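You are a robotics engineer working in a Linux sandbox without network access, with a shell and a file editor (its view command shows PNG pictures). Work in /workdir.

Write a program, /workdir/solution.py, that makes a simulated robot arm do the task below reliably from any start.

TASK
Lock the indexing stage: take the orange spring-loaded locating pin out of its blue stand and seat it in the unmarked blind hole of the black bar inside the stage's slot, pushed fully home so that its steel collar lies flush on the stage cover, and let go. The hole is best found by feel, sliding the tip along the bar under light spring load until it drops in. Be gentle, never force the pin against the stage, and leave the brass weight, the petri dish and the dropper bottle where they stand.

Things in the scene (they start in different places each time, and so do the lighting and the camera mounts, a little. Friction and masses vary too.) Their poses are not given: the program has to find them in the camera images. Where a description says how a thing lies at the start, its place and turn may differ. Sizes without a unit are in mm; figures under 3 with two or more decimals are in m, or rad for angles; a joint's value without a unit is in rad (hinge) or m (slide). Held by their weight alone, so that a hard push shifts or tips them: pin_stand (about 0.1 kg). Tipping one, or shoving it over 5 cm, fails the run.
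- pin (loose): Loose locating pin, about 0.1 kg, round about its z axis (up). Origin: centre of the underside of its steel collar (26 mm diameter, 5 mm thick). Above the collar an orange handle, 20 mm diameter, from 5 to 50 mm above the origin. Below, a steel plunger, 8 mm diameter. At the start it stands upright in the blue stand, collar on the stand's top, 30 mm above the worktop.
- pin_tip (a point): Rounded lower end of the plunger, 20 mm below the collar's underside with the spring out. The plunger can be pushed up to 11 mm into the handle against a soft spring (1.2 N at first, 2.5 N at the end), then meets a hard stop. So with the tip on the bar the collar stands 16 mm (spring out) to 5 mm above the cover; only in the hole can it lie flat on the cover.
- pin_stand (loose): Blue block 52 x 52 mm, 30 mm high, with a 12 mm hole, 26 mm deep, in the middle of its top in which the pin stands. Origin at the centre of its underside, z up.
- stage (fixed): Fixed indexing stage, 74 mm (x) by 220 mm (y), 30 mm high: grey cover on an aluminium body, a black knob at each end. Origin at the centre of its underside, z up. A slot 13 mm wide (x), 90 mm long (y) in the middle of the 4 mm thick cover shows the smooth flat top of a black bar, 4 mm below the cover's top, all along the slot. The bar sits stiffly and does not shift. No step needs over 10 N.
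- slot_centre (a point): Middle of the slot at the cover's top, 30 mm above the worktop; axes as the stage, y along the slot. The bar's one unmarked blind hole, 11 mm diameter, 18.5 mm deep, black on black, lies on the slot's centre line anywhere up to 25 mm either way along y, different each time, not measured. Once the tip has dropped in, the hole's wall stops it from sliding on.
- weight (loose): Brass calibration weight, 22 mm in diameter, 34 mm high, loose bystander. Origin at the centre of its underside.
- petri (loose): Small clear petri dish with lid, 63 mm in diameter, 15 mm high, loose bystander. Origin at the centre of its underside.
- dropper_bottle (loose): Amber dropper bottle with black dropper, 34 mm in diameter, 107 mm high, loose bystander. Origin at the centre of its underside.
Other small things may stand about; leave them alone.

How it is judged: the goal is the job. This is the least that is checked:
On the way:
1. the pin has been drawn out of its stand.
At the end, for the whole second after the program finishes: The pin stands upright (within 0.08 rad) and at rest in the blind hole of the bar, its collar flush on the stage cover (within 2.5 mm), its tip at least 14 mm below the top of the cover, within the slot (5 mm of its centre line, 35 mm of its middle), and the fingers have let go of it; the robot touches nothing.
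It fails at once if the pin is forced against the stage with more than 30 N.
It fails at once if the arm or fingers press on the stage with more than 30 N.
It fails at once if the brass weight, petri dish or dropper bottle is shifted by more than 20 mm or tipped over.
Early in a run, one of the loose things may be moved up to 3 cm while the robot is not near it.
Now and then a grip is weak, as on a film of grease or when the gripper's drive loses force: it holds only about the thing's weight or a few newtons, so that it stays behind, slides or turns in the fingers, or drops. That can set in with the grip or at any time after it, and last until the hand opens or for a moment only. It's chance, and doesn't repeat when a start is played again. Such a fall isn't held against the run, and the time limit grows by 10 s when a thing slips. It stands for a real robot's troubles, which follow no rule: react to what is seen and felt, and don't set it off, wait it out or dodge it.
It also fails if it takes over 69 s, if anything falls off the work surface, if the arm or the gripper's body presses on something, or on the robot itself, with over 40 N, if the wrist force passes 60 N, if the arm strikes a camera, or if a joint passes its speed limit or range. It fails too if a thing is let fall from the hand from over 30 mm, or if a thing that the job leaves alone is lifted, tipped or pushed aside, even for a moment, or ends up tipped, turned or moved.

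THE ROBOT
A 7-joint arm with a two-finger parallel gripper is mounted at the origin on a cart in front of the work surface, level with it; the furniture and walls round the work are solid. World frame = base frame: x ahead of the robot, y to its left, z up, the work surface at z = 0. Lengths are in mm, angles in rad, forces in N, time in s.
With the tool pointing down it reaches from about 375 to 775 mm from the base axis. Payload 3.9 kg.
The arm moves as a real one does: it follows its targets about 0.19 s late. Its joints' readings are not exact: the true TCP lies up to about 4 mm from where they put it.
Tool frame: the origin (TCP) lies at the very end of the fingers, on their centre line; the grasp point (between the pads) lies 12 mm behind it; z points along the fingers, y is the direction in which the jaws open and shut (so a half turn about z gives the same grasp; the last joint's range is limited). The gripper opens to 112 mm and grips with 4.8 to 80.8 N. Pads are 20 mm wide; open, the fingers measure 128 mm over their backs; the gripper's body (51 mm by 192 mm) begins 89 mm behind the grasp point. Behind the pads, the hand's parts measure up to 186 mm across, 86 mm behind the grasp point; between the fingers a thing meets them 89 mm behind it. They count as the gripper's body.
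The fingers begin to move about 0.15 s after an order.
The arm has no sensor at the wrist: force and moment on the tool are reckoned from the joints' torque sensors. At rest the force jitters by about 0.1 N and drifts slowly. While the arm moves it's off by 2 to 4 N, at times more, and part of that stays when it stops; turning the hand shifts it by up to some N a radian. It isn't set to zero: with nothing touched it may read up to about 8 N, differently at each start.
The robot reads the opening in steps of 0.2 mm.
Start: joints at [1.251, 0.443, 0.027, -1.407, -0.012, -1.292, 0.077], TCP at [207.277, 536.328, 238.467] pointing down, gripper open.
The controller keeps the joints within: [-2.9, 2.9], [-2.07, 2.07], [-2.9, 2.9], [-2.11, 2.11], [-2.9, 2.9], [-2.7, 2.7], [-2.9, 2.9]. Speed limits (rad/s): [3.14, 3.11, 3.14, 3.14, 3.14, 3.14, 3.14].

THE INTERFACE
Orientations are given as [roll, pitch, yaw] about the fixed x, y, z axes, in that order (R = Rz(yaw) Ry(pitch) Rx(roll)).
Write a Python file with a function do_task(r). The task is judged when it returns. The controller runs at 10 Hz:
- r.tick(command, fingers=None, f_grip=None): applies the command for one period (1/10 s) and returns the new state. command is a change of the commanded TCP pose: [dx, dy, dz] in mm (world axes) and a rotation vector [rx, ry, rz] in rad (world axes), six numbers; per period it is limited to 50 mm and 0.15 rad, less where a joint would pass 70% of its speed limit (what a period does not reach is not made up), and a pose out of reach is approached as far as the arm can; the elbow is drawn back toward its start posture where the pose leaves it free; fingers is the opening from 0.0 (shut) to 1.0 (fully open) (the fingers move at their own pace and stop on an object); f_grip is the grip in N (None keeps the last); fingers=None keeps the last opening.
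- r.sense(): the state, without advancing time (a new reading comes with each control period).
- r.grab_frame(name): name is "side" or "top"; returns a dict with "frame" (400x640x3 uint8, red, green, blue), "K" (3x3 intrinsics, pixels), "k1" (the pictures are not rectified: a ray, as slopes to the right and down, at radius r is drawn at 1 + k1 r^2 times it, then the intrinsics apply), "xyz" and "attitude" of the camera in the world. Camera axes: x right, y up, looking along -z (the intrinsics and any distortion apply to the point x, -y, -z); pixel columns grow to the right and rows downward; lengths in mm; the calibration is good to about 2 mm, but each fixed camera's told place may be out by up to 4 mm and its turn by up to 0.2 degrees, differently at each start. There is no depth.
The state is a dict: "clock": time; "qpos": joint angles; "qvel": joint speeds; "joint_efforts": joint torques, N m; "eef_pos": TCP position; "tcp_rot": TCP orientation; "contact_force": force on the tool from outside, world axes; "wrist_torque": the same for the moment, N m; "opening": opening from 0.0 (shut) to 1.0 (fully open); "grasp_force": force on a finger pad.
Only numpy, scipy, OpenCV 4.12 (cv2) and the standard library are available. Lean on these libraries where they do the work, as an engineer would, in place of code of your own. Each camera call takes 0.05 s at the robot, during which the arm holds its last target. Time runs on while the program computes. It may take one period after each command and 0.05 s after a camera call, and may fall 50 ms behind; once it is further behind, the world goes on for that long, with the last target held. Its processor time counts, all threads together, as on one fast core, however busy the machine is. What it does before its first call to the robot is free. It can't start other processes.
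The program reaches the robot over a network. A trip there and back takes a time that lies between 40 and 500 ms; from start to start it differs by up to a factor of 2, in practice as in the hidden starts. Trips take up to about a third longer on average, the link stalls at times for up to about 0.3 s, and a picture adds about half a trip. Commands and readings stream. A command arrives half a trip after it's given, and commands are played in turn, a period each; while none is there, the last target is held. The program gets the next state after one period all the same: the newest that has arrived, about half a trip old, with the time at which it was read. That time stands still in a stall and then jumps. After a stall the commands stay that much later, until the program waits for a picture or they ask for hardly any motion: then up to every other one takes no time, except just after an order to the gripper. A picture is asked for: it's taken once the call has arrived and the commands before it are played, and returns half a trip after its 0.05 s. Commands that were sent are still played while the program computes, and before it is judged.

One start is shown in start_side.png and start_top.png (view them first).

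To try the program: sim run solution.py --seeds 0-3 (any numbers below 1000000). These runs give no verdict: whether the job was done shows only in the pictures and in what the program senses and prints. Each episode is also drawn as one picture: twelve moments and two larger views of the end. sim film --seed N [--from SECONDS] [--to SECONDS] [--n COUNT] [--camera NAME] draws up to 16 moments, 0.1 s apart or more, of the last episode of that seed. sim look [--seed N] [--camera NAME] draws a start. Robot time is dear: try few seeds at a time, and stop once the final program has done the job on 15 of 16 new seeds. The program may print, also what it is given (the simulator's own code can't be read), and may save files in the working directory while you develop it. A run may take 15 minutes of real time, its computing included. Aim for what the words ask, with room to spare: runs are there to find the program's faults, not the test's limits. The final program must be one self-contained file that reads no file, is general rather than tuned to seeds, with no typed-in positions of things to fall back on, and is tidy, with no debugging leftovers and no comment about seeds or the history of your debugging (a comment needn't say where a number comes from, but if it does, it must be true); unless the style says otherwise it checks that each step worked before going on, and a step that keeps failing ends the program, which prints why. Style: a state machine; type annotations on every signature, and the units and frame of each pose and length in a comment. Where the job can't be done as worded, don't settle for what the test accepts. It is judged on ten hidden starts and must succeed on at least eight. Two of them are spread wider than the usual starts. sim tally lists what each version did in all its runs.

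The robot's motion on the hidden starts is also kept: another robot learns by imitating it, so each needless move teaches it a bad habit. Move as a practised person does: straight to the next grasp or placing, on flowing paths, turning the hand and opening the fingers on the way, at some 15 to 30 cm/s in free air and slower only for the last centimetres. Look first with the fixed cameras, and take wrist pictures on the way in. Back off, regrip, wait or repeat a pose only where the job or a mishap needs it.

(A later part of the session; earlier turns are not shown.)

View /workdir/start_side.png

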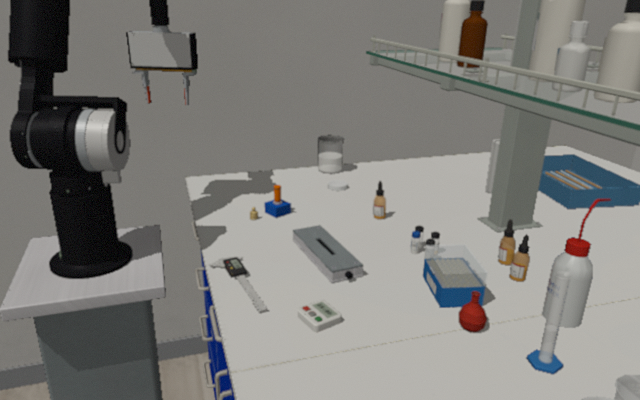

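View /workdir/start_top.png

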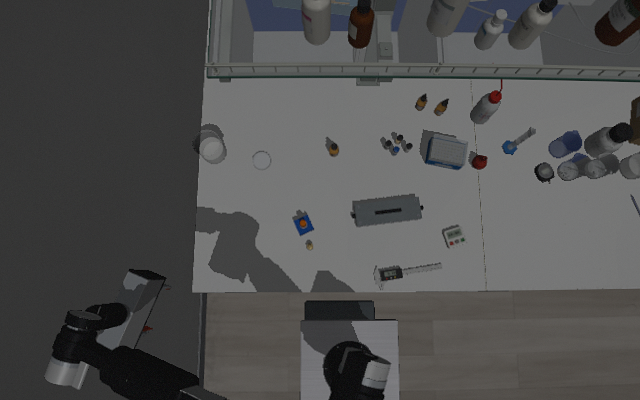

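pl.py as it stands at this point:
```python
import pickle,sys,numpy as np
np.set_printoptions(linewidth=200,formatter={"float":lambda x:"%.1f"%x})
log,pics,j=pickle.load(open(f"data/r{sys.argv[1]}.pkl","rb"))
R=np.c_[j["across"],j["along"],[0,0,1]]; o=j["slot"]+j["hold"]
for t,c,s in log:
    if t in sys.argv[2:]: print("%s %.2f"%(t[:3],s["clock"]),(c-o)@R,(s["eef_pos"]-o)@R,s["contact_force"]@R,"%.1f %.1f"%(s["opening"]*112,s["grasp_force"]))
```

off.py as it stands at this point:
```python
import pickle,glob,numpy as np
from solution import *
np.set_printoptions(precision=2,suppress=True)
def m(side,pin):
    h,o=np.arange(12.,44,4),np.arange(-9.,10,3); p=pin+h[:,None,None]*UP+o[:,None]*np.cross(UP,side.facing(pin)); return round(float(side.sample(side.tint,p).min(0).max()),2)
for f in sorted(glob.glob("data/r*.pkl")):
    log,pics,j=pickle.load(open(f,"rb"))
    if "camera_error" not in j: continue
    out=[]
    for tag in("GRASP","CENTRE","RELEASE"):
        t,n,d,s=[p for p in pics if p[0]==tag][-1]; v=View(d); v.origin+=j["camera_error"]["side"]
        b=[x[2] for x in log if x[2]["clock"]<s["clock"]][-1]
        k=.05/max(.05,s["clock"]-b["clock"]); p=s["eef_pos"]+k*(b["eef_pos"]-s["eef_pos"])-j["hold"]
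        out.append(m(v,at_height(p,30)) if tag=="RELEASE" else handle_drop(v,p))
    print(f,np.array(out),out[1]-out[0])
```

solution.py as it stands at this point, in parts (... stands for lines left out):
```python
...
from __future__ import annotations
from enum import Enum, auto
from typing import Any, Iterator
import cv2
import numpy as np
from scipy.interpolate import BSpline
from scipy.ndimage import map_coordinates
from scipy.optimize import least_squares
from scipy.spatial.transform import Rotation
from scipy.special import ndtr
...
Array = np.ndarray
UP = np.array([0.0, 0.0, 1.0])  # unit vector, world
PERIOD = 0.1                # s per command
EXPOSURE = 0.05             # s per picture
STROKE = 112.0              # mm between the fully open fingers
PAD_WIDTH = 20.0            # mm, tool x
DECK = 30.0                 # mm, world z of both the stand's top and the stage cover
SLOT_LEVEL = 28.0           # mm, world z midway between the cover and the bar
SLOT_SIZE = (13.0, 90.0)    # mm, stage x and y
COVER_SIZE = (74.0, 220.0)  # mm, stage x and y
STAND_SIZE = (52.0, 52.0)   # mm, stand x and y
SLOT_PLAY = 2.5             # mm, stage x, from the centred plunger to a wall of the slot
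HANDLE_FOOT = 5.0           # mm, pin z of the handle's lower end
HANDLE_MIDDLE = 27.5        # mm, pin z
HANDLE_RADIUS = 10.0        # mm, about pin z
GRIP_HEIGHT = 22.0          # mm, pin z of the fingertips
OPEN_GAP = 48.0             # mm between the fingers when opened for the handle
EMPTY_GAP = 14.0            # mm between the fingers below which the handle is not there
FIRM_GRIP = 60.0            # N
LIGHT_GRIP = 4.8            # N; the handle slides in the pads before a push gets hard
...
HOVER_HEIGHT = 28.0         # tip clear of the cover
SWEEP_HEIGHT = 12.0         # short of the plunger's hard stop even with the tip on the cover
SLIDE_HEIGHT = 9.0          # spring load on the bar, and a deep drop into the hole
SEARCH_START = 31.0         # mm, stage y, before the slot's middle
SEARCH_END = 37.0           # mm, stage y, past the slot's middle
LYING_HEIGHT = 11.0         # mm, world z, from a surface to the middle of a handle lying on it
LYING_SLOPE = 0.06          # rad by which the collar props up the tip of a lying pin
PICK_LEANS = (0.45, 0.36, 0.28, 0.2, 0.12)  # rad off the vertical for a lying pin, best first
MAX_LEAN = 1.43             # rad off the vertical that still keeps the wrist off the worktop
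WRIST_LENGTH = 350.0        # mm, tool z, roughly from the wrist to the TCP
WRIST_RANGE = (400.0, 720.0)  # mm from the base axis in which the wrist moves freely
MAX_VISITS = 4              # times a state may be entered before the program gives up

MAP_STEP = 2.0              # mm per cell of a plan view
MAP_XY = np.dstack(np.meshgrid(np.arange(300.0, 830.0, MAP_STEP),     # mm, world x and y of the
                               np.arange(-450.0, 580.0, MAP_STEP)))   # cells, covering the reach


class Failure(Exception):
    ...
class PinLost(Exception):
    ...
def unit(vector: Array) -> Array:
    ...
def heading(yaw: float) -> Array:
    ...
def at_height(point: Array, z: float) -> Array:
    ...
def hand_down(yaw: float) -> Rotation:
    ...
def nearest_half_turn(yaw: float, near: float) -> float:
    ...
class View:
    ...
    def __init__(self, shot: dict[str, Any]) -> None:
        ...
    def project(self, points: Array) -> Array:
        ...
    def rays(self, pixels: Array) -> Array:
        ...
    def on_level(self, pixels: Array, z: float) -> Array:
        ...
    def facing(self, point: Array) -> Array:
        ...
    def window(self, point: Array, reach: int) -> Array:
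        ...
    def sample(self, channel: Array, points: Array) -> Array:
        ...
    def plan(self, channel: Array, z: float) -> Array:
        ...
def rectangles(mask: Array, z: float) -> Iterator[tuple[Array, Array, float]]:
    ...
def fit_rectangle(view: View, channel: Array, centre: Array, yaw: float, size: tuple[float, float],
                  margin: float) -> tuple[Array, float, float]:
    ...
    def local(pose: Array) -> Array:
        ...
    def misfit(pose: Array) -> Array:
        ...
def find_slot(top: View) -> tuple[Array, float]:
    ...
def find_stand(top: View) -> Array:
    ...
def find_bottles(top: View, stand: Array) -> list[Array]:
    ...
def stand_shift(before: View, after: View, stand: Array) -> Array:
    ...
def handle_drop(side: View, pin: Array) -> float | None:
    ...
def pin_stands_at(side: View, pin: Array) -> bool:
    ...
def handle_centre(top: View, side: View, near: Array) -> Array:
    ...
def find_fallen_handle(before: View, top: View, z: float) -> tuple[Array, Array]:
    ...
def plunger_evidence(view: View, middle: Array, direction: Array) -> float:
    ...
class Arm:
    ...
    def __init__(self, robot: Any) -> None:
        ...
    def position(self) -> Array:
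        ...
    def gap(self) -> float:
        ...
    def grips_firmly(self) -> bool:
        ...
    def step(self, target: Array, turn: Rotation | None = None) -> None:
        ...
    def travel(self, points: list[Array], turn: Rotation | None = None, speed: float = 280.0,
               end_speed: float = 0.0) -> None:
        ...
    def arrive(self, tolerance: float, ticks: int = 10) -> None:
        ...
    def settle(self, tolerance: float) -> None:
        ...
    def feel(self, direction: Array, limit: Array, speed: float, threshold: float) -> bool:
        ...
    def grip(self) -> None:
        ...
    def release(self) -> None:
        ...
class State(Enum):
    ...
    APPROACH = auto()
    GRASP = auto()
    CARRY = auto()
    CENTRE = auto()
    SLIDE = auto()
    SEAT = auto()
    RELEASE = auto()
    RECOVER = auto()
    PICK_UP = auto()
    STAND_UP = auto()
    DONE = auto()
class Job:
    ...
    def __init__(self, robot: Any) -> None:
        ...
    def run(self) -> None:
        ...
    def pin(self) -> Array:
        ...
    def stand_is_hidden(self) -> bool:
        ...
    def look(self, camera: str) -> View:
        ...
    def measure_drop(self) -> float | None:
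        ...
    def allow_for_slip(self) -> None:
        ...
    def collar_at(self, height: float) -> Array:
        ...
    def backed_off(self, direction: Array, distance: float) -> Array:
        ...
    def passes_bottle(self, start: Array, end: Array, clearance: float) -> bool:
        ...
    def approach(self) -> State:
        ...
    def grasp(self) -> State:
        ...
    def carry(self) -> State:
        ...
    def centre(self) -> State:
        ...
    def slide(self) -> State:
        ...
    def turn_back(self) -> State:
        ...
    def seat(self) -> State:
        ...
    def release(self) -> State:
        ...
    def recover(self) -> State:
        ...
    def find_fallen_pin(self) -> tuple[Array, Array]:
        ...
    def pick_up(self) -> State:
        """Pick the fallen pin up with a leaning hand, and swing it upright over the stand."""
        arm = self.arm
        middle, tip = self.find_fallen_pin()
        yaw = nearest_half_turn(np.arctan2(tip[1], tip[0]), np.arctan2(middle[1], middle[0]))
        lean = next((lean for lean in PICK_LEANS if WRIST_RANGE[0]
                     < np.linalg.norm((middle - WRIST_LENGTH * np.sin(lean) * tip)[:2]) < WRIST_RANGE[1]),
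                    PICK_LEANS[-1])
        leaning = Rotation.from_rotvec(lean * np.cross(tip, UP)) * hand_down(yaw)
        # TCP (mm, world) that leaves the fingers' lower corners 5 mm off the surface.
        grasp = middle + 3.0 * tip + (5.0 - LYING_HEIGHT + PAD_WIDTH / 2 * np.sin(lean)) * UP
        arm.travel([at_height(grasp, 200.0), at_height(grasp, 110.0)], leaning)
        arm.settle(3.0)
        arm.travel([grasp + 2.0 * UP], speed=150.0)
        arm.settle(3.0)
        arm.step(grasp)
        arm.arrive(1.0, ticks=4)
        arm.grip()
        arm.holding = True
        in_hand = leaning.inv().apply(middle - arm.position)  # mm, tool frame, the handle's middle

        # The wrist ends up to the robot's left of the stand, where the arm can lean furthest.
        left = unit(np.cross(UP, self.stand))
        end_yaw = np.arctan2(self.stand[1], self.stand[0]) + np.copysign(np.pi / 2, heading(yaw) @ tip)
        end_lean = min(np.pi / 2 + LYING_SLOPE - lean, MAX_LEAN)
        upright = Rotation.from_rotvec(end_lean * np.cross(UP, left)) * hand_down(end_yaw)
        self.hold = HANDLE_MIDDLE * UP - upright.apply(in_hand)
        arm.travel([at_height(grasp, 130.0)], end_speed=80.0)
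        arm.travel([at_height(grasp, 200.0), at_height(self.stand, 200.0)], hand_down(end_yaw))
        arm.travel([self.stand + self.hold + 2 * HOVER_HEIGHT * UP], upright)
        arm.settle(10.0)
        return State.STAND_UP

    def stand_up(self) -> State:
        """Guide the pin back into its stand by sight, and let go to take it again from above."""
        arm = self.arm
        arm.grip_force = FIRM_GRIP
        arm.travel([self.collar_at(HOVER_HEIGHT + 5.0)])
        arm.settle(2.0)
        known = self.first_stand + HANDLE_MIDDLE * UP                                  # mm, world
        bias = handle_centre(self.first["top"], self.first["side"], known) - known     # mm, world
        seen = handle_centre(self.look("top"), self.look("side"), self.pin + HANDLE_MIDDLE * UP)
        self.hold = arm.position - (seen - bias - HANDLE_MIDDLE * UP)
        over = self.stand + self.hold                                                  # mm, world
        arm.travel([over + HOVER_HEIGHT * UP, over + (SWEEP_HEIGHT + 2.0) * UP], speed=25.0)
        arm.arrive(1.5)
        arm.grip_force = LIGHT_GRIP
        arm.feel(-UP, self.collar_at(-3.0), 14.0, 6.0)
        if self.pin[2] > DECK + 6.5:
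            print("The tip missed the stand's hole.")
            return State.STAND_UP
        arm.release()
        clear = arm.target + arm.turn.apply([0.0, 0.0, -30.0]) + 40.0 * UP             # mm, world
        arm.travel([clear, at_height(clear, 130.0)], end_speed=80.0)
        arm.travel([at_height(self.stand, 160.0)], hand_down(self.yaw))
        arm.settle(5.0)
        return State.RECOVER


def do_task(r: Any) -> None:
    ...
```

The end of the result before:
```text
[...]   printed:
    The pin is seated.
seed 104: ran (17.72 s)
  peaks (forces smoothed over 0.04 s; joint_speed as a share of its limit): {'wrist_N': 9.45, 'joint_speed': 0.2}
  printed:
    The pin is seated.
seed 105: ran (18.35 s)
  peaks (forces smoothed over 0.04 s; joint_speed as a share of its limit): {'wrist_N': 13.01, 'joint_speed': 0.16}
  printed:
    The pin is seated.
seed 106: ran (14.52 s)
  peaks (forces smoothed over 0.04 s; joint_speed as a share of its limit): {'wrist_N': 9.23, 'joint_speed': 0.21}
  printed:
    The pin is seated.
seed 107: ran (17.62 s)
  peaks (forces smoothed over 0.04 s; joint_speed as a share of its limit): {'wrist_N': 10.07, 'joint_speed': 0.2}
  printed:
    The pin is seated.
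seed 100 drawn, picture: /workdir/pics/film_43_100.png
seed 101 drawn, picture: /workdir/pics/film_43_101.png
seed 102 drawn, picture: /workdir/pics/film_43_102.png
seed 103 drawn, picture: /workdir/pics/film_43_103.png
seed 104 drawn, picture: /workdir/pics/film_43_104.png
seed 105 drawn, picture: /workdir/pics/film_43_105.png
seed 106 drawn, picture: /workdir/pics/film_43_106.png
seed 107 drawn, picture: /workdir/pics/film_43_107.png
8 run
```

```bash
cd /workdir; sim run solution.py --seeds 108-115 | grep -v -e drawn -e printed
cat > inj_move.txt <<'E'
_g=Proxy.grab_frame
def _gf(s,n):
    d=dict(_g(s,n))
    if len(s.pics)<=2:
        v=View(d); P=np.array([408,292,35.]); a=v.project(P); b=v.project(P+[12,26,0])
        w=cv2.warpAffine(d["frame"],np.c_[np.eye(2),b-a],(640,400)); m=np.zeros((400,640),np.uint8)
        for p in(a,b): cv2.circle(m,tuple(int(x) for x in p),22,1,-1)
        d["frame"]=np.where(m[...,None]>0,w,d["frame"])
    return d
Proxy.grab_frame=_gf
E
for k in drop move; do cat solution.py harness.txt inj_$k.txt > dev_$k.py; done; sim run dev_move.py --seeds 26; sim run dev_drop.py --seeds 28-30
python3 -c "
import cv2,glob,numpy as np
L=[cv2.imread(sorted(glob.glob(f'pics/film_*_{s}.png'))[-1])[830:1020,790:1010] for s in range(100,116)]
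L=[cv2.resize(a,None,fx=2.2,fy=2.2,interpolation=cv2.INTER_CUBIC) for a in L]
cv2.imwrite('pics/z.png',np.vstack([np.hstack(L[i:i+4]) for i in range(0,16,4)]))"
```

View /workdir/pics/z.png

```text
seed 108: ran (18.17 s)
  peaks (forces smoothed over 0.04 s; joint_speed as a share of its limit): {'wrist_N': 10.09, 'joint_speed': 0.19}
    The pin is seated.
seed 109: ran (15.67 s, 0.05 s of it while the program computed)
  peaks (forces smoothed over 0.04 s; joint_speed as a share of its limit): {'wrist_N': 8.66, 'joint_speed': 0.18}
    The pin is seated.
seed 110: ran (18.36 s)
  peaks (forces smoothed over 0.04 s; joint_speed as a share of its limit): {'wrist_N': 12.04, 'joint_speed': 0.24}
    The pin is seated.
seed 111: ran (13.68 s, 0.05 s of it while the program computed)
  peaks (forces smoothed over 0.04 s; joint_speed as a share of its limit): {'wrist_N': 10.34, 'joint_speed': 0.23}
    The pin has slid 2 mm in the fingers.
    The grip is too weak to feel the wall; using the centre line as seen.
    The pin is seated.
seed 112: ran (19.55 s)
  peaks (forces smoothed over 0.04 s; joint_speed as a share of its limit): {'wrist_N': 10.21, 'joint_speed': 0.22}
    The pin is seated.
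seed 113: ran (17.53 s)
  peaks (forces smoothed over 0.04 s; joint_speed as a share of its limit): {'wrist_N': 8.85, 'joint_speed': 0.15}
    The pin is seated.
seed 114: ran (16.26 s)
  peaks (forces smoothed over 0.04 s; joint_speed as a share of its limit): {'wrist_N': 10.63, 'joint_speed': 0.22}
    The pin is seated.
seed 115: ran (18.99 s)
  peaks (forces smoothed over 0.04 s; joint_speed as a share of its limit): {'wrist_N': 8.45, 'joint_speed': 0.19}
    The pin is seated.
8 run
seed 26: ran (16.04 s, 0.07 s of it while the program computed)
  peaks (forces smoothed over 0.04 s; joint_speed as a share of its limit): {'wrist_N': 8.93, 'joint_speed': 0.21}
  printed:
    The stand has moved by 31 mm.
    The pin is seated.
    data/r279706.pkl min grip 59.994204640756834
    {'APPROACH': 2, 'GRASP': 2, 'CARRY': 3, 'CENTRE': 5, 'SLIDE': 7, 'SEAT': 9, 'RELEASE': 9}
seed 26 drawn, picture: /workdir/pics/film_52_26.png
1 run
seed 28: stopped at 25.52 s: the arm or the gripper's body pressed on something with over 40 N (arm wrist1 on wall_y0_c0) (25.52 s, 0.1 s of it while the program computed)
  peaks (forces smoothed over 0.04 s; joint_speed as a share of its limit): {'wrist_N': 7.38, 'joint_speed': 0.44}
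  printed:
    The pin left the fingers during CARRY.
    data/r271435.pkl min grip 0.0
    {'APPROACH': 3, 'GRASP': 2, 'CARRY': 3, 'RECOVER': 3, 'PICK_UP': 4, 'STAND_UP': 7}
seed 29: ran (46.48 s, 0.13 s of it while the program computed)
  peaks (forces smoothed over 0.04 s; joint_speed as a share of its limit): {'wrist_N': 12.49, 'joint_speed': 0.7}
  printed:
    The pin left the fingers during CARRY.
    The stand has moved by 6 mm.
    The pin is seated.
    data/r297711.pkl min grip 0.0
    {'APPROACH': 6, 'GRASP': 2, 'CARRY': 3, 'RECOVER': 3, 'PICK_UP': 8, 'STAND_UP': 6, 'CENTRE': 5, 'SLIDE': 12, 'SEAT': 11, 'RELEASE': 11}
seed 30: ran (40.85 s, 0.08 s of it while the program computed)
  peaks (forces smoothed over 0.04 s; joint_speed as a share of its limit): {'wrist_N': 10.03, 'joint_speed': 0.65}
  printed:
    The pin left the fingers during CARRY.
    The stand has moved by 6 mm.
    The pin is seated.
    data/r266607.pkl min grip 0.0
    {'APPROACH': 3, 'GRASP': 2, 'CARRY': 3, 'RECOVER': 4, 'PICK_UP': 3, 'STAND_UP': 9, 'CENTRE': 5, 'SLIDE': 9, 'SEAT': 10, 'RELEASE': 10}
seed 28 drawn, picture: /workdir/pics/film_55_28.png
seed 29 drawn, picture: /workdir/pics/film_55_29.png
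seed 30 drawn, picture: /workdir/pics/film_55_30.png
3 run
```

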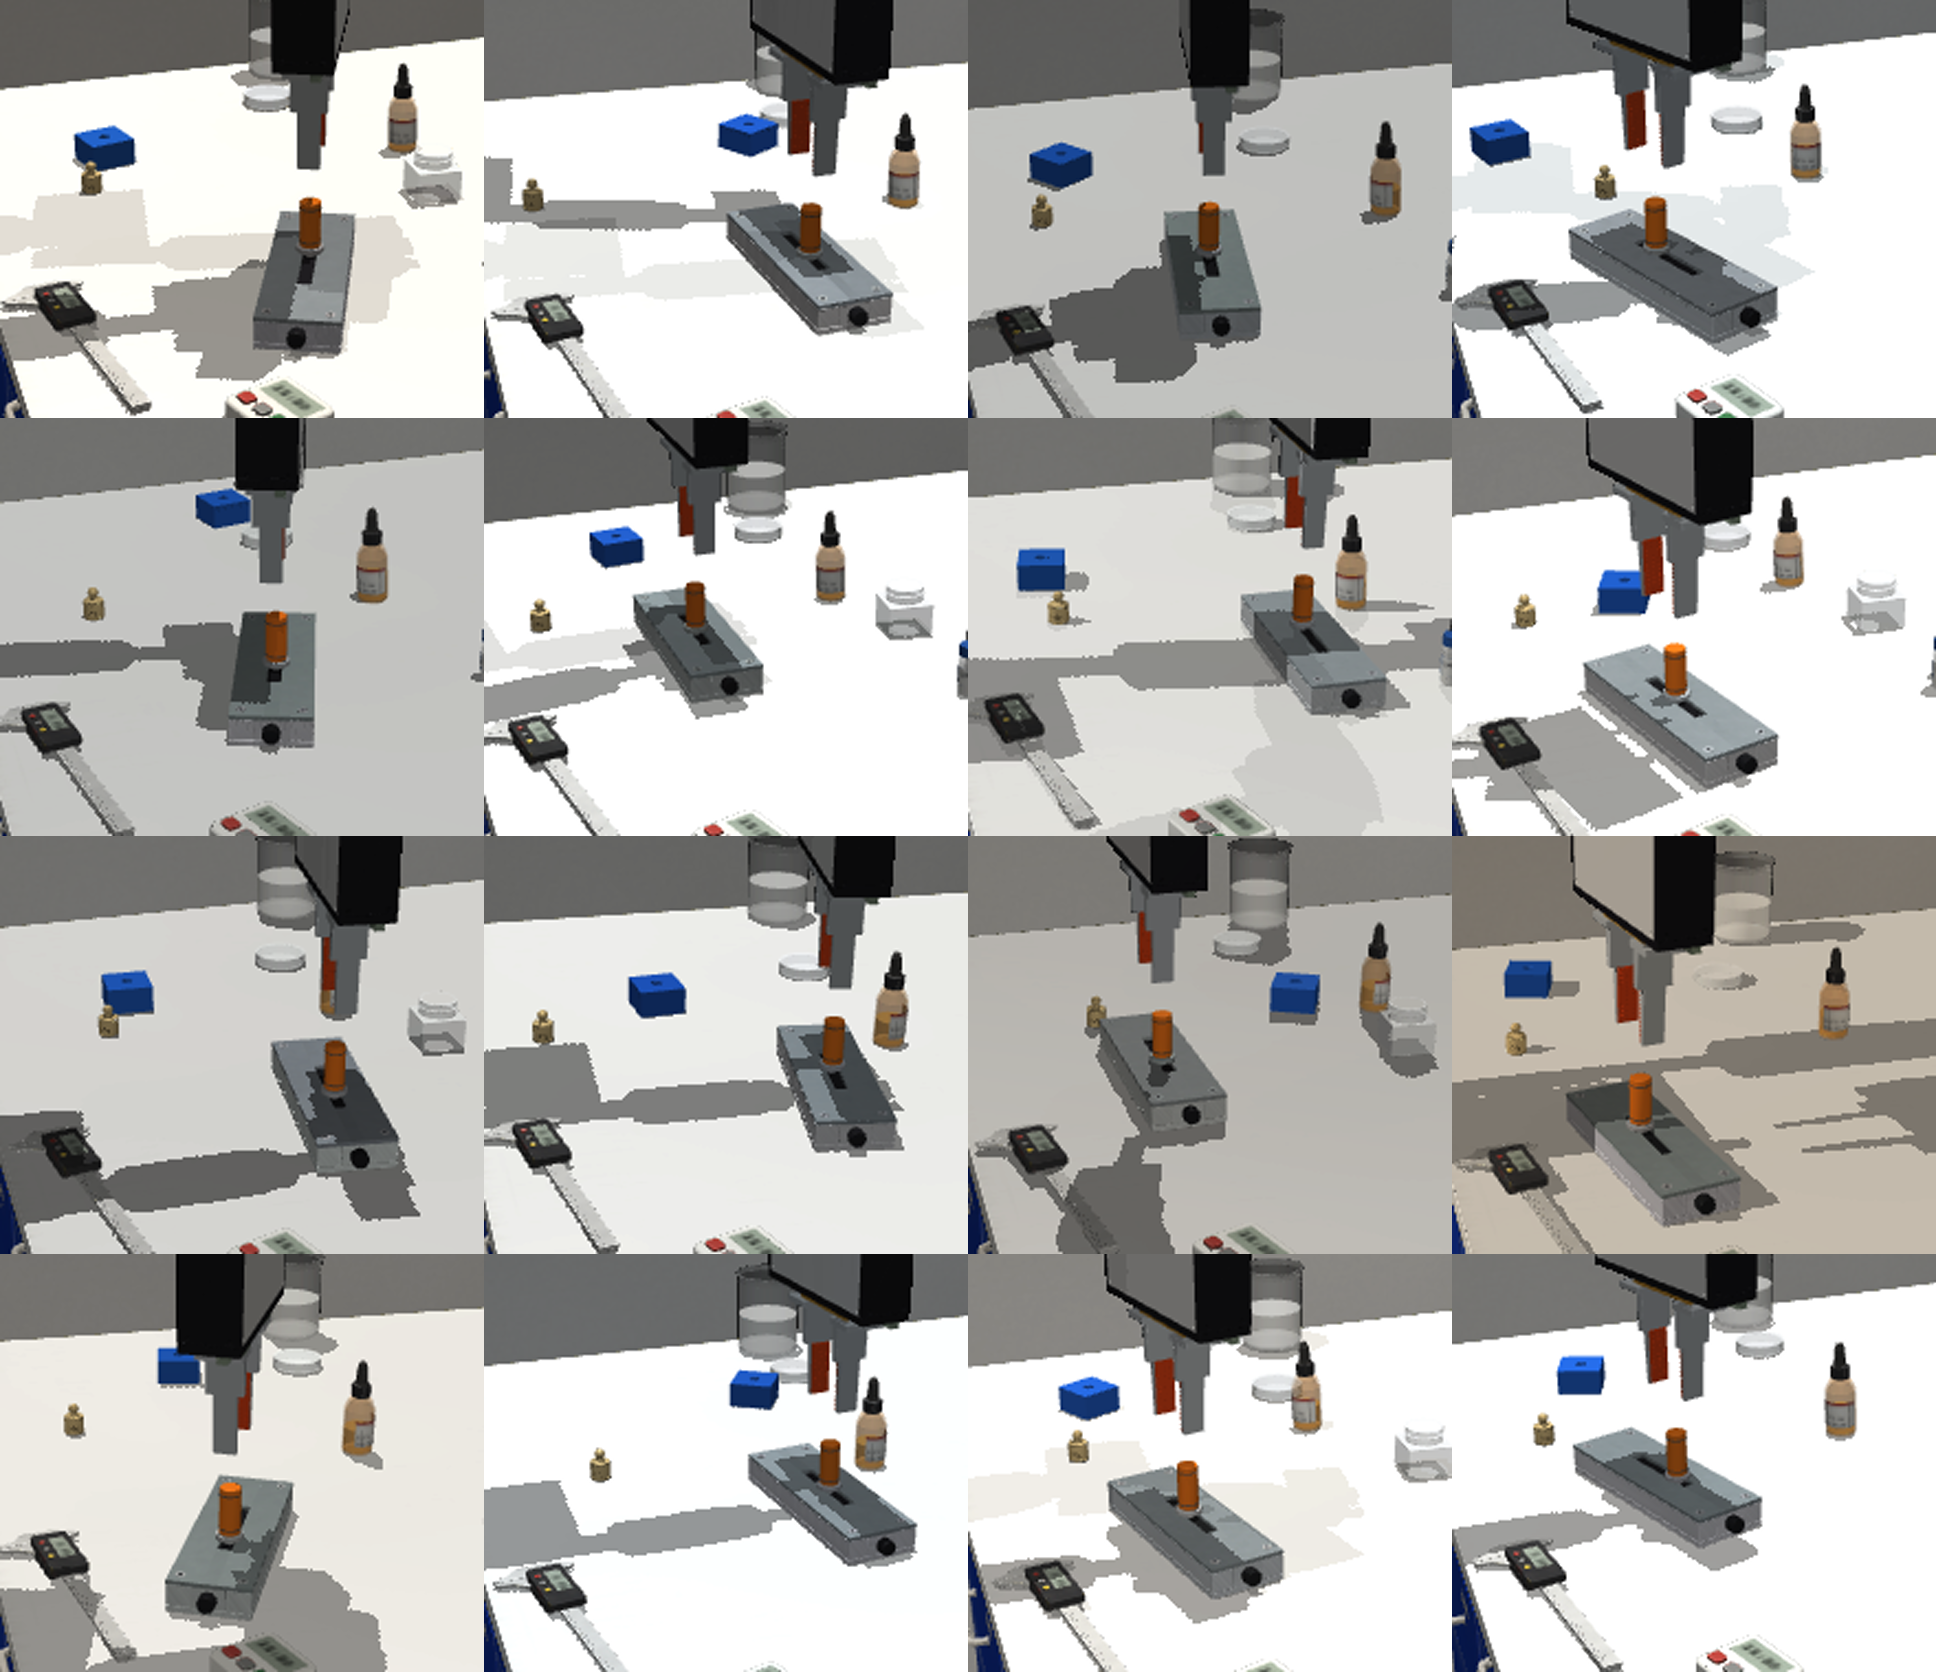

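```bash
cd /workdir; cp solution.py data/before_wall_fix.py; python3 -c "
import pickle; l,p,j=pickle.load(open('data/r271435.pkl','rb')); print(j['stand'],l[-1][2]['eef_pos'],l[-1][2]['tcp_rot'],l[-1][2]['opening'])"
cat > ed.py <<'E'
s=open("solution.py").read()
def rep(a,b):
    global s
    assert s.count(a)==1,(s.count(a),a); s=s.replace(a,b)
rep('''        # The wrist ends up to the robot's left of the stand, where the arm can lean furthest.
        left = unit(np.cross(UP, self.stand))
        end_yaw = np.arctan2(self.stand[1], self.stand[0]) + np.copysign(np.pi / 2, heading(yaw) @ tip)
''','''        # The wrist ends up to the robot's left of the stand, drawn toward the base if the wall is near.
        bearing = max(np.arctan2(self.stand[1], self.stand[0]) + np.pi / 2,
                      np.pi - np.arcsin(min(1.0, (WRIST_MAX_Y - self.stand[1]) / WRIST_LENGTH)))
        left = heading(bearing)
        end_yaw = bearing if heading(yaw) @ tip > 0 else bearing - np.pi
''')
rep("MAX_VISITS = 4 ","WRIST_MAX_Y = 630.0         # mm, world y, that keeps the wrist off the room's left wall\nMAX_VISITS = 4 ")
rep('''        clear = arm.target + arm.turn.apply([0.0, 0.0, -30.0]) + 40.0 * UP             # mm, world
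        arm.travel([clear, at_height(clear, 130.0)], end_speed=80.0)
''','''        arm.travel([at_height(arm.target, 130.0)], end_speed=80.0)
''')
open("solution.py","w").write(s)
E
python3 ed.py; diff data/before_wall_fix.py solution.py; cat solution.py harness.txt inj_drop.txt > dev_drop.py; sim run dev_drop.py --seeds 28; sim run solution.py --seeds 116; sim tally | tail -12
python3 -c "
import cv2,glob,numpy as np
cv2.imwrite('pics/z.png',np.hstack([cv2.imread(sorted(glob.glob(f'pics/film_*_{s}.png'))[-1]) for s in (28,116)]))"
```

View /workdir/pics/z.png

```text
[586.8857882 401.1456482  30.       ] [585.99226424 415.63954312  75.567862  ] [ 3.12744247 -1.18493374 -0.96375596] 0.429179304192685
59a60
> WRIST_MAX_Y = 630.0         # mm, world y, that keeps the wrist off the room's left wall
694,696c695,699
<         # The wrist ends up to the robot's left of the stand, where the arm can lean furthest.
<         left = unit(np.cross(UP, self.stand))
<         end_yaw = np.arctan2(self.stand[1], self.stand[0]) + np.copysign(np.pi / 2, heading(yaw) @ tip)
---
>         # The wrist ends up to the robot's left of the stand, drawn toward the base if the wall is near.
>         bearing = max(np.arctan2(self.stand[1], self.stand[0]) + np.pi / 2,
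>                       np.pi - np.arcsin(min(1.0, (WRIST_MAX_Y - self.stand[1]) / WRIST_LENGTH)))
>         left = heading(bearing)
>         end_yaw = bearing if heading(yaw) @ tip > 0 else bearing - np.pi
725,726c728
<         clear = arm.target + arm.turn.apply([0.0, 0.0, -30.0]) + 40.0 * UP             # mm, world
<         arm.travel([clear, at_height(clear, 130.0)], end_speed=80.0)
---
>         arm.travel([at_height(arm.target, 130.0)], end_speed=80.0)
seed 28: stopped at 69.00 s: out of time (69.0 s, 0.07 s of it while the program computed)
  peaks (forces smoothed over 0.04 s; joint_speed as a share of its limit): {'wrist_N': 2.12, 'joint_speed': 0.44}
  printed:
    The pin left the fingers during CARRY.
    The tip found no hole on this pass.
    The tip found no hole on this pass.
    The tip found no hole on this pass.
    data/r271435.pkl min grip 0.0
    {'APPROACH': 2, 'GRASP': 4, 'CARRY': 3, 'RECOVER': 2, 'PICK_UP': 4, 'STAND_UP': 4, 'CENTRE': 2, 'SLIDE': 3}
seed 28 drawn, picture: /workdir/pics/film_56_28.png
1 run
seed 116: ran (17.04 s)
  peaks (forces smoothed over 0.04 s; joint_speed as a share of its limit): {'wrist_N': 10.8, 'joint_speed': 0.23}
  printed:
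    The pin is seated.
seed 116 drawn, picture: /workdir/pics/film_57_116.png
1 run
version 5, dev_drop.py: 3 runs, on seeds 14-16; peak wrist force 16 N, highest fall 77 mm, largest shift of a thing to be left alone 1 mm
version 6, dev_drop.py: 2 runs, on seeds 15-16; peak wrist force 10 N, highest fall 68 mm, largest shift of a thing to be left alone 1 mm
version 7, dev_weak.py: 2 runs, on seeds 17-18; peak wrist force 2 N, highest fall 30 mm, largest shift of a thing to be left alone 0 mm
version 8, dev_stay.py: 1 runs, on seeds 19; peak wrist force 10 N, highest fall 1 mm, largest shift of a thing to be left alone 0 mm
version 9, dev_part.py: 1 runs, on seeds 20; peak wrist force 10 N, highest fall 0 mm, largest shift of a thing to be left alone 1 mm
version 10, dev_weak.py: 2 runs, on seeds 17-18; peak wrist force 15 N, highest fall 24 mm, largest shift of a thing to be left alone 0 mm
version 11, dev.py: 7 runs, on seeds 21-27; peak wrist force 12 N, highest fall 0 mm, largest shift of a thing to be left alone 0 mm
version 12, solution.py: 16 runs, on seeds 100-115; peak wrist force 13 N, highest fall 0 mm, largest shift of a thing to be left alone 0 mm
version 13, dev_move.py: 1 runs, on seeds 26; peak wrist force 9 N, highest fall 0 mm, largest shift of a thing to be left alone 0 mm
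version 14, dev_drop.py: 3 runs, on seeds 28-30; peak wrist force 12 N, highest fall 70 mm, largest shift of a thing to be left alone 0 mm
version 15, dev_drop.py: 1 runs, on seeds 28; peak wrist force 2 N, highest fall 68 mm, largest shift of a thing to be left alone 0 mm
version 16, solution.py as it stands: 1 runs, on seeds 116; peak wrist force 11 N, highest fall 0 mm, largest shift of a thing to be left alone 0 mm
```

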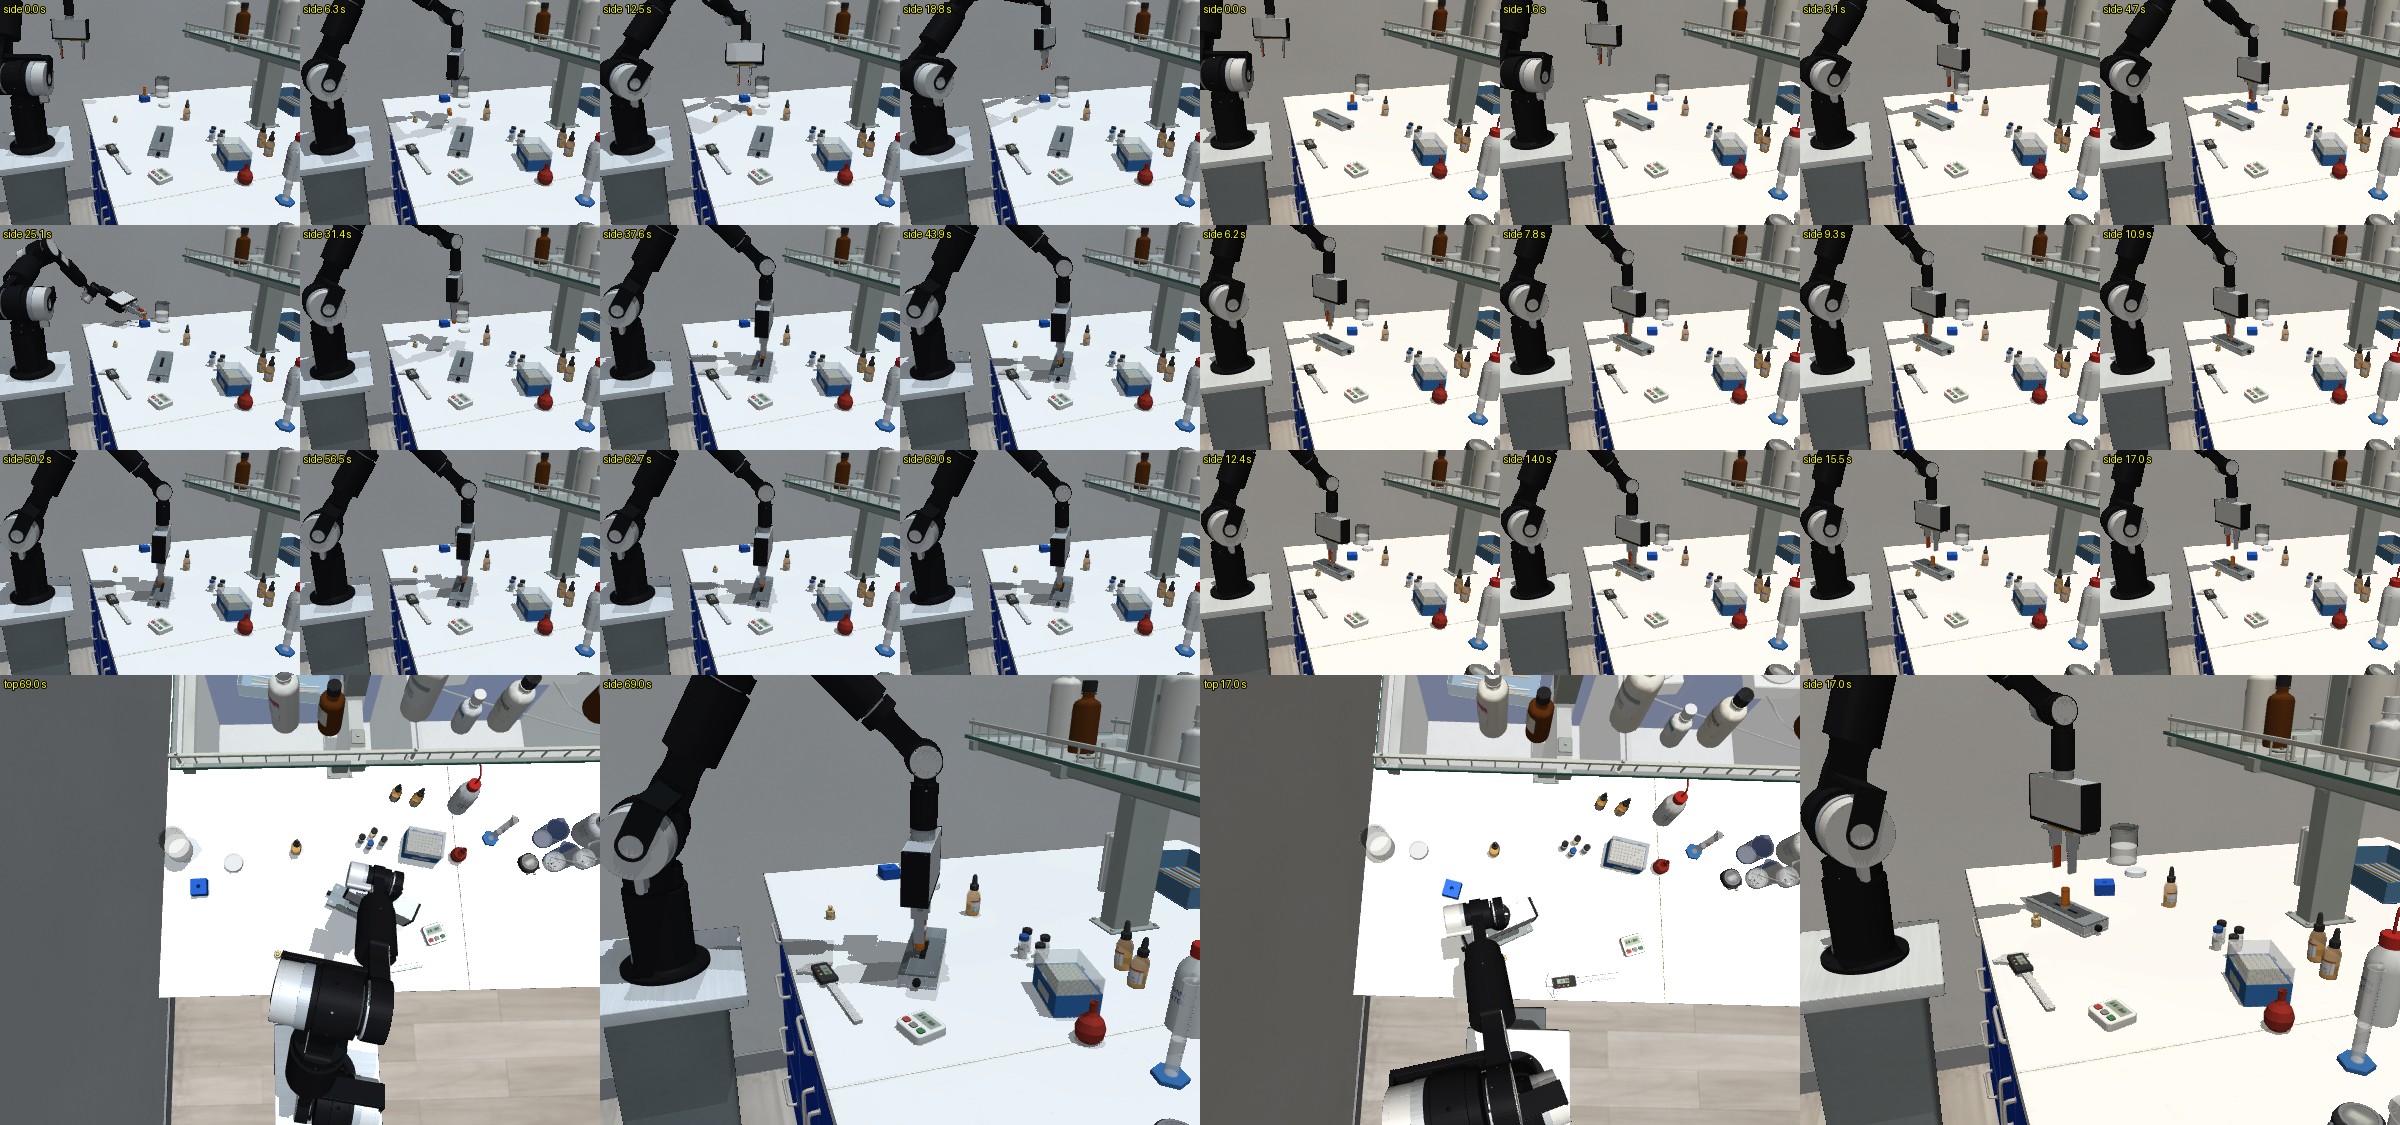

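```bash
cd /workdir; cat > off.py <<'E'
import pickle,sys,cv2,numpy as np
from solution import *
log,pics,j=pickle.load(open("data/r271435.pkl","rb")); print(j)
r=[]
for t,n,d,s in [p for p in pics if p[1]=="side"]:
    v=View(d); v.origin+=j["camera_error"]["side"]; u,w=v.project(at_height(s["eef_pos"] if t=="CENTRE" else j["stand"],60)).round().astype(int)
    if t in("GRASP","CENTRE"): print(t,handle_drop(v,s["eef_pos"]-j["hold"]),s["tcp_rot"],s["grasp_force"])
    a=cv2.resize(d["frame"][w-22:w+22,u-22:u+22,::-1],None,fx=7,fy=7,interpolation=0); cv2.putText(a,t,(3,15),0,.5,(0,255,0)); r.append(a)
r=(r+[r[0]*0]*14)[:14]
cv2.imwrite("pics/z.png",np.vstack([np.hstack(r[:7]),np.hstack(r[7:])]))
E
python3 off.py; python3 pl.py 271435 CENTRE | awk 'NR%2==0&&NR<64'; python3 pl.py 271435 STAND_UP | awk 'NR%3==0'
```

View /workdir/pics/z.png

```text
{'home': array([207.09960437, 536.01692135, 237.81652317]), 'yaw': np.float64(-0.4658013084308038), 'camera_error': {'top': array([-0.37555952,  0.14266194,  0.        ]), 'side': array([1.97306287, 4.06278766, 0.        ])}, 'slot': array([ 508.14683849, -124.71395647,   30.        ]), 'first_stand': array([586.83431458, 401.07768397,  30.        ]), 'stand': array([586.83431458, 401.07768397,  30.        ]), 'across': array([-0.89346195,  0.44913888, -0.        ]), 'along': array([ 0.44913888,  0.89346195, -0.        ]), 'hold': array([ 0.11116102,  0.32316369, 23.29837263]), 'drop_at_grasp': np.float64(1.5)}
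GRASP -1.25 [ 3.14103293e+00 -1.11979645e-03 -4.65800348e-01] 59.94810349715408
GRASP 1.5 [-3.14146503e+00 -1.21959186e-03 -4.65677464e-01] 59.11096153956123
CENTRE 0.5 [ 3.14097273e+00 -1.90415090e-03 -4.67354284e-01] 59.09780296623012
CENTRE 3.25 [ 3.14154447e+00 -1.42426508e-03 -4.65901576e-01] 59.09806552675491
CENTRE 2.5 [ 3.14154297e+00 -1.33170996e-03 -4.65798806e-01] 59.097642384367646
CENTRE 3.25 [ 3.14153625e+00 -1.37494279e-03 -4.65937398e-01] 59.097484585204256
CEN 32.95 [1.0 31.0 21.6] [0.7 30.2 29.1] [3.0 -0.5 0.9] 22.3 59.1
CEN 33.17 [1.0 31.0 13.6] [0.8 31.2 25.0] [3.5 0.1 2.8] 22.3 59.1
CEN 33.37 [0.3 31.0 12.0] [1.1 31.4 17.3] [2.6 -0.5 2.7] 22.3 59.1
CEN 33.56 [-1.1 31.0 12.0] [1.0 31.5 13.2] [2.7 -0.8 2.6] 22.3 59.1
CEN 33.77 [-2.5 31.0 12.0] [1.1 31.2 11.9] [3.1 -1.2 1.7] 22.3 59.1
CEN 33.97 [-3.9 31.0 12.0] [-0.4 31.1 11.6] [3.0 -1.2 1.9] 22.3 59.1
CEN 34.17 [-5.3 31.0 12.0] [-3.8 31.6 12.3] [3.7 -1.5 1.9] 22.3 59.1
CEN 34.35 [-6.7 31.0 12.0] [-4.9 31.5 12.5] [4.1 -0.7 2.3] 22.3 59.1
CEN 34.56 [-8.1 31.0 12.0] [-6.2 31.4 12.6] [3.6 -0.7 1.0] 22.3 59.1
CEN 34.76 [-8.7 31.0 12.0] [-7.5 31.4 12.6] [3.6 -1.3 1.7] 22.3 59.1
CEN 34.96 [-5.1 31.0 9.0] [-8.5 31.3 12.6] [3.7 -1.1 1.4] 22.3 59.1
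CEN 35.16 [-5.1 31.0 9.0] [-8.6 31.4 12.6] [3.8 -1.0 1.8] 22.3 59.1
CEN 35.36 [-5.1 31.0 9.0] [-6.3 30.5 10.2] [4.8 -0.1 1.3] 22.3 59.1
CEN 42.87 [-5.1 -37.0 12.0] [-5.2 -36.7 9.7] [2.6 -0.7 2.0] 22.3 59.1
CEN 43.06 [-3.7 -37.0 12.0] [-5.8 -36.5 11.1] [3.6 -0.0 2.7] 22.3 59.1
CEN 43.26 [-2.3 -37.0 12.0] [-5.3 -36.6 12.6] [3.4 -0.1 2.5] 22.3 59.1
CEN 43.46 [-0.9 -37.0 12.0] [-3.8 -37.5 12.9] [3.5 -0.9 2.4] 22.3 59.1
CEN 43.67 [0.5 -37.0 12.0] [-1.6 -38.3 12.7] [3.5 -1.3 2.3] 22.3 59.1
CEN 43.87 [1.9 -37.0 12.0] [0.5 -38.6 12.7] [3.5 -0.8 1.4] 22.3 59.1
CEN 44.06 [3.3 -37.0 12.0] [1.7 -37.4 12.7] [3.5 -0.3 2.1] 22.3 59.1
CEN 44.27 [4.7 -37.0 12.0] [2.9 -36.7 12.6] [3.4 -0.3 2.1] 22.3 59.1
CEN 44.46 [6.1 -37.0 12.0] [4.1 -36.7 12.6] [3.6 0.5 1.7] 22.3 59.1
CEN 44.66 [7.5 -37.0 12.0] [5.5 -36.6 12.6] [3.1 0.9 1.3] 22.3 59.1
CEN 44.86 [8.7 -37.0 12.0] [6.8 -36.7 12.7] [3.2 0.9 1.2] 22.3 59.1
CEN 45.06 [8.7 -37.0 12.0] [8.1 -36.7 12.7] [2.8 0.5 1.1] 22.3 59.1
CEN 45.26 [5.1 -37.0 9.0] [8.6 -36.6 12.7] [2.7 0.1 1.5] 22.3 59.1
CEN 45.46 [5.1 -37.0 9.0] [7.9 -36.4 12.6] [3.5 0.1 1.2] 22.3 59.1
CEN 45.67 [5.1 -37.0 9.0] [6.0 -36.0 11.0] [4.3 -0.6 0.6] 22.3 59.1
CEN 53.83 [5.1 37.0 10.7] [5.1 37.3 9.7] [2.8 -2.3 1.6] 22.3 59.1
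CEN 54.05 [4.4 37.0 12.0] [5.4 37.3 9.9] [2.7 -2.5 1.7] 22.3 59.1
CEN 54.24 [3.0 37.0 12.0] [5.5 37.3 10.4] [2.6 -2.1 2.5] 22.3 59.1
STA 20.43 [165.8 504.7 40.8] [167.9 505.7 57.3] [6.7 -1.1 -0.8] 18.5 59.7
STA 20.73 [165.8 504.7 34.6] [167.9 506.8 44.6] [6.9 -0.3 0.6] 18.5 59.7
STA 21.03 [165.8 504.7 34.6] [166.2 505.8 35.5] [4.5 -0.1 1.0] 18.5 59.7
STA 21.75 [167.1 510.2 32.9] [165.8 504.8 35.0] [6.3 -0.3 1.1] 18.5 59.7
STA 22.04 [167.6 512.2 26.4] [166.9 509.9 34.3] [7.1 0.0 1.4] 18.5 59.7
STA 22.33 [167.6 512.3 22.7] [167.6 513.2 29.9] [7.0 -0.4 1.6] 18.5 59.7
STA 22.65 [167.6 512.3 22.7] [167.6 512.8 23.6] [7.2 0.0 2.2] 18.5 59.7
STA 22.94 [167.6 512.3 18.5] [167.7 513.2 21.6] [4.9 0.0 2.6] 19.7 4.8
STA 23.24 [167.6 512.3 14.3] [167.8 513.8 18.9] [5.4 -0.1 2.2] 19.7 4.8
STA 23.54 [167.6 512.3 10.1] [167.7 513.4 16.0] [5.1 -0.2 1.9] 19.7 4.8
STA 23.84 [167.6 512.3 5.9] [167.7 513.1 11.7] [5.9 0.2 0.8] 19.7 4.8
STA 24.15 [167.6 512.3 5.7] [167.6 512.6 6.8] [5.0 -0.7 0.7] 19.7 4.8
STA 24.44 [167.6 512.3 5.7] [167.6 512.6 5.6] [5.7 -1.9 0.9] 19.7 4.8
STA 24.74 [167.6 512.3 8.0] [167.4 511.9 4.6] [6.2 -1.8 2.3] 44.0 0.0
STA 25.04 [167.6 512.3 42.0] [167.5 511.8 8.8] [6.7 -0.7 0.1] 48.1 0.0
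STA 25.35 [167.6 512.3 76.7] [167.6 512.4 42.8] [4.9 -0.9 0.3] 48.1 0.0
STA 25.64 [167.4 511.6 79.7] [165.7 511.8 74.6] [5.2 -1.2 0.2] 48.1 0.0
STA 25.95 [166.9 509.3 88.7] [168.8 511.9 82.4] [5.7 -0.9 -0.1] 48.1 0.0
STA 26.25 [166.3 506.9 98.7] [167.6 507.8 89.9] [5.8 -0.8 2.0] 48.1 0.0
STA 26.53 [165.9 505.4 104.7] [167.3 503.8 96.1] [5.1 -0.7 2.1] 48.1 0.0
STA 26.84 [165.8 504.9 106.7] [166.3 502.9 104.9] [3.3 -0.3 1.4] 48.1 0.0
```

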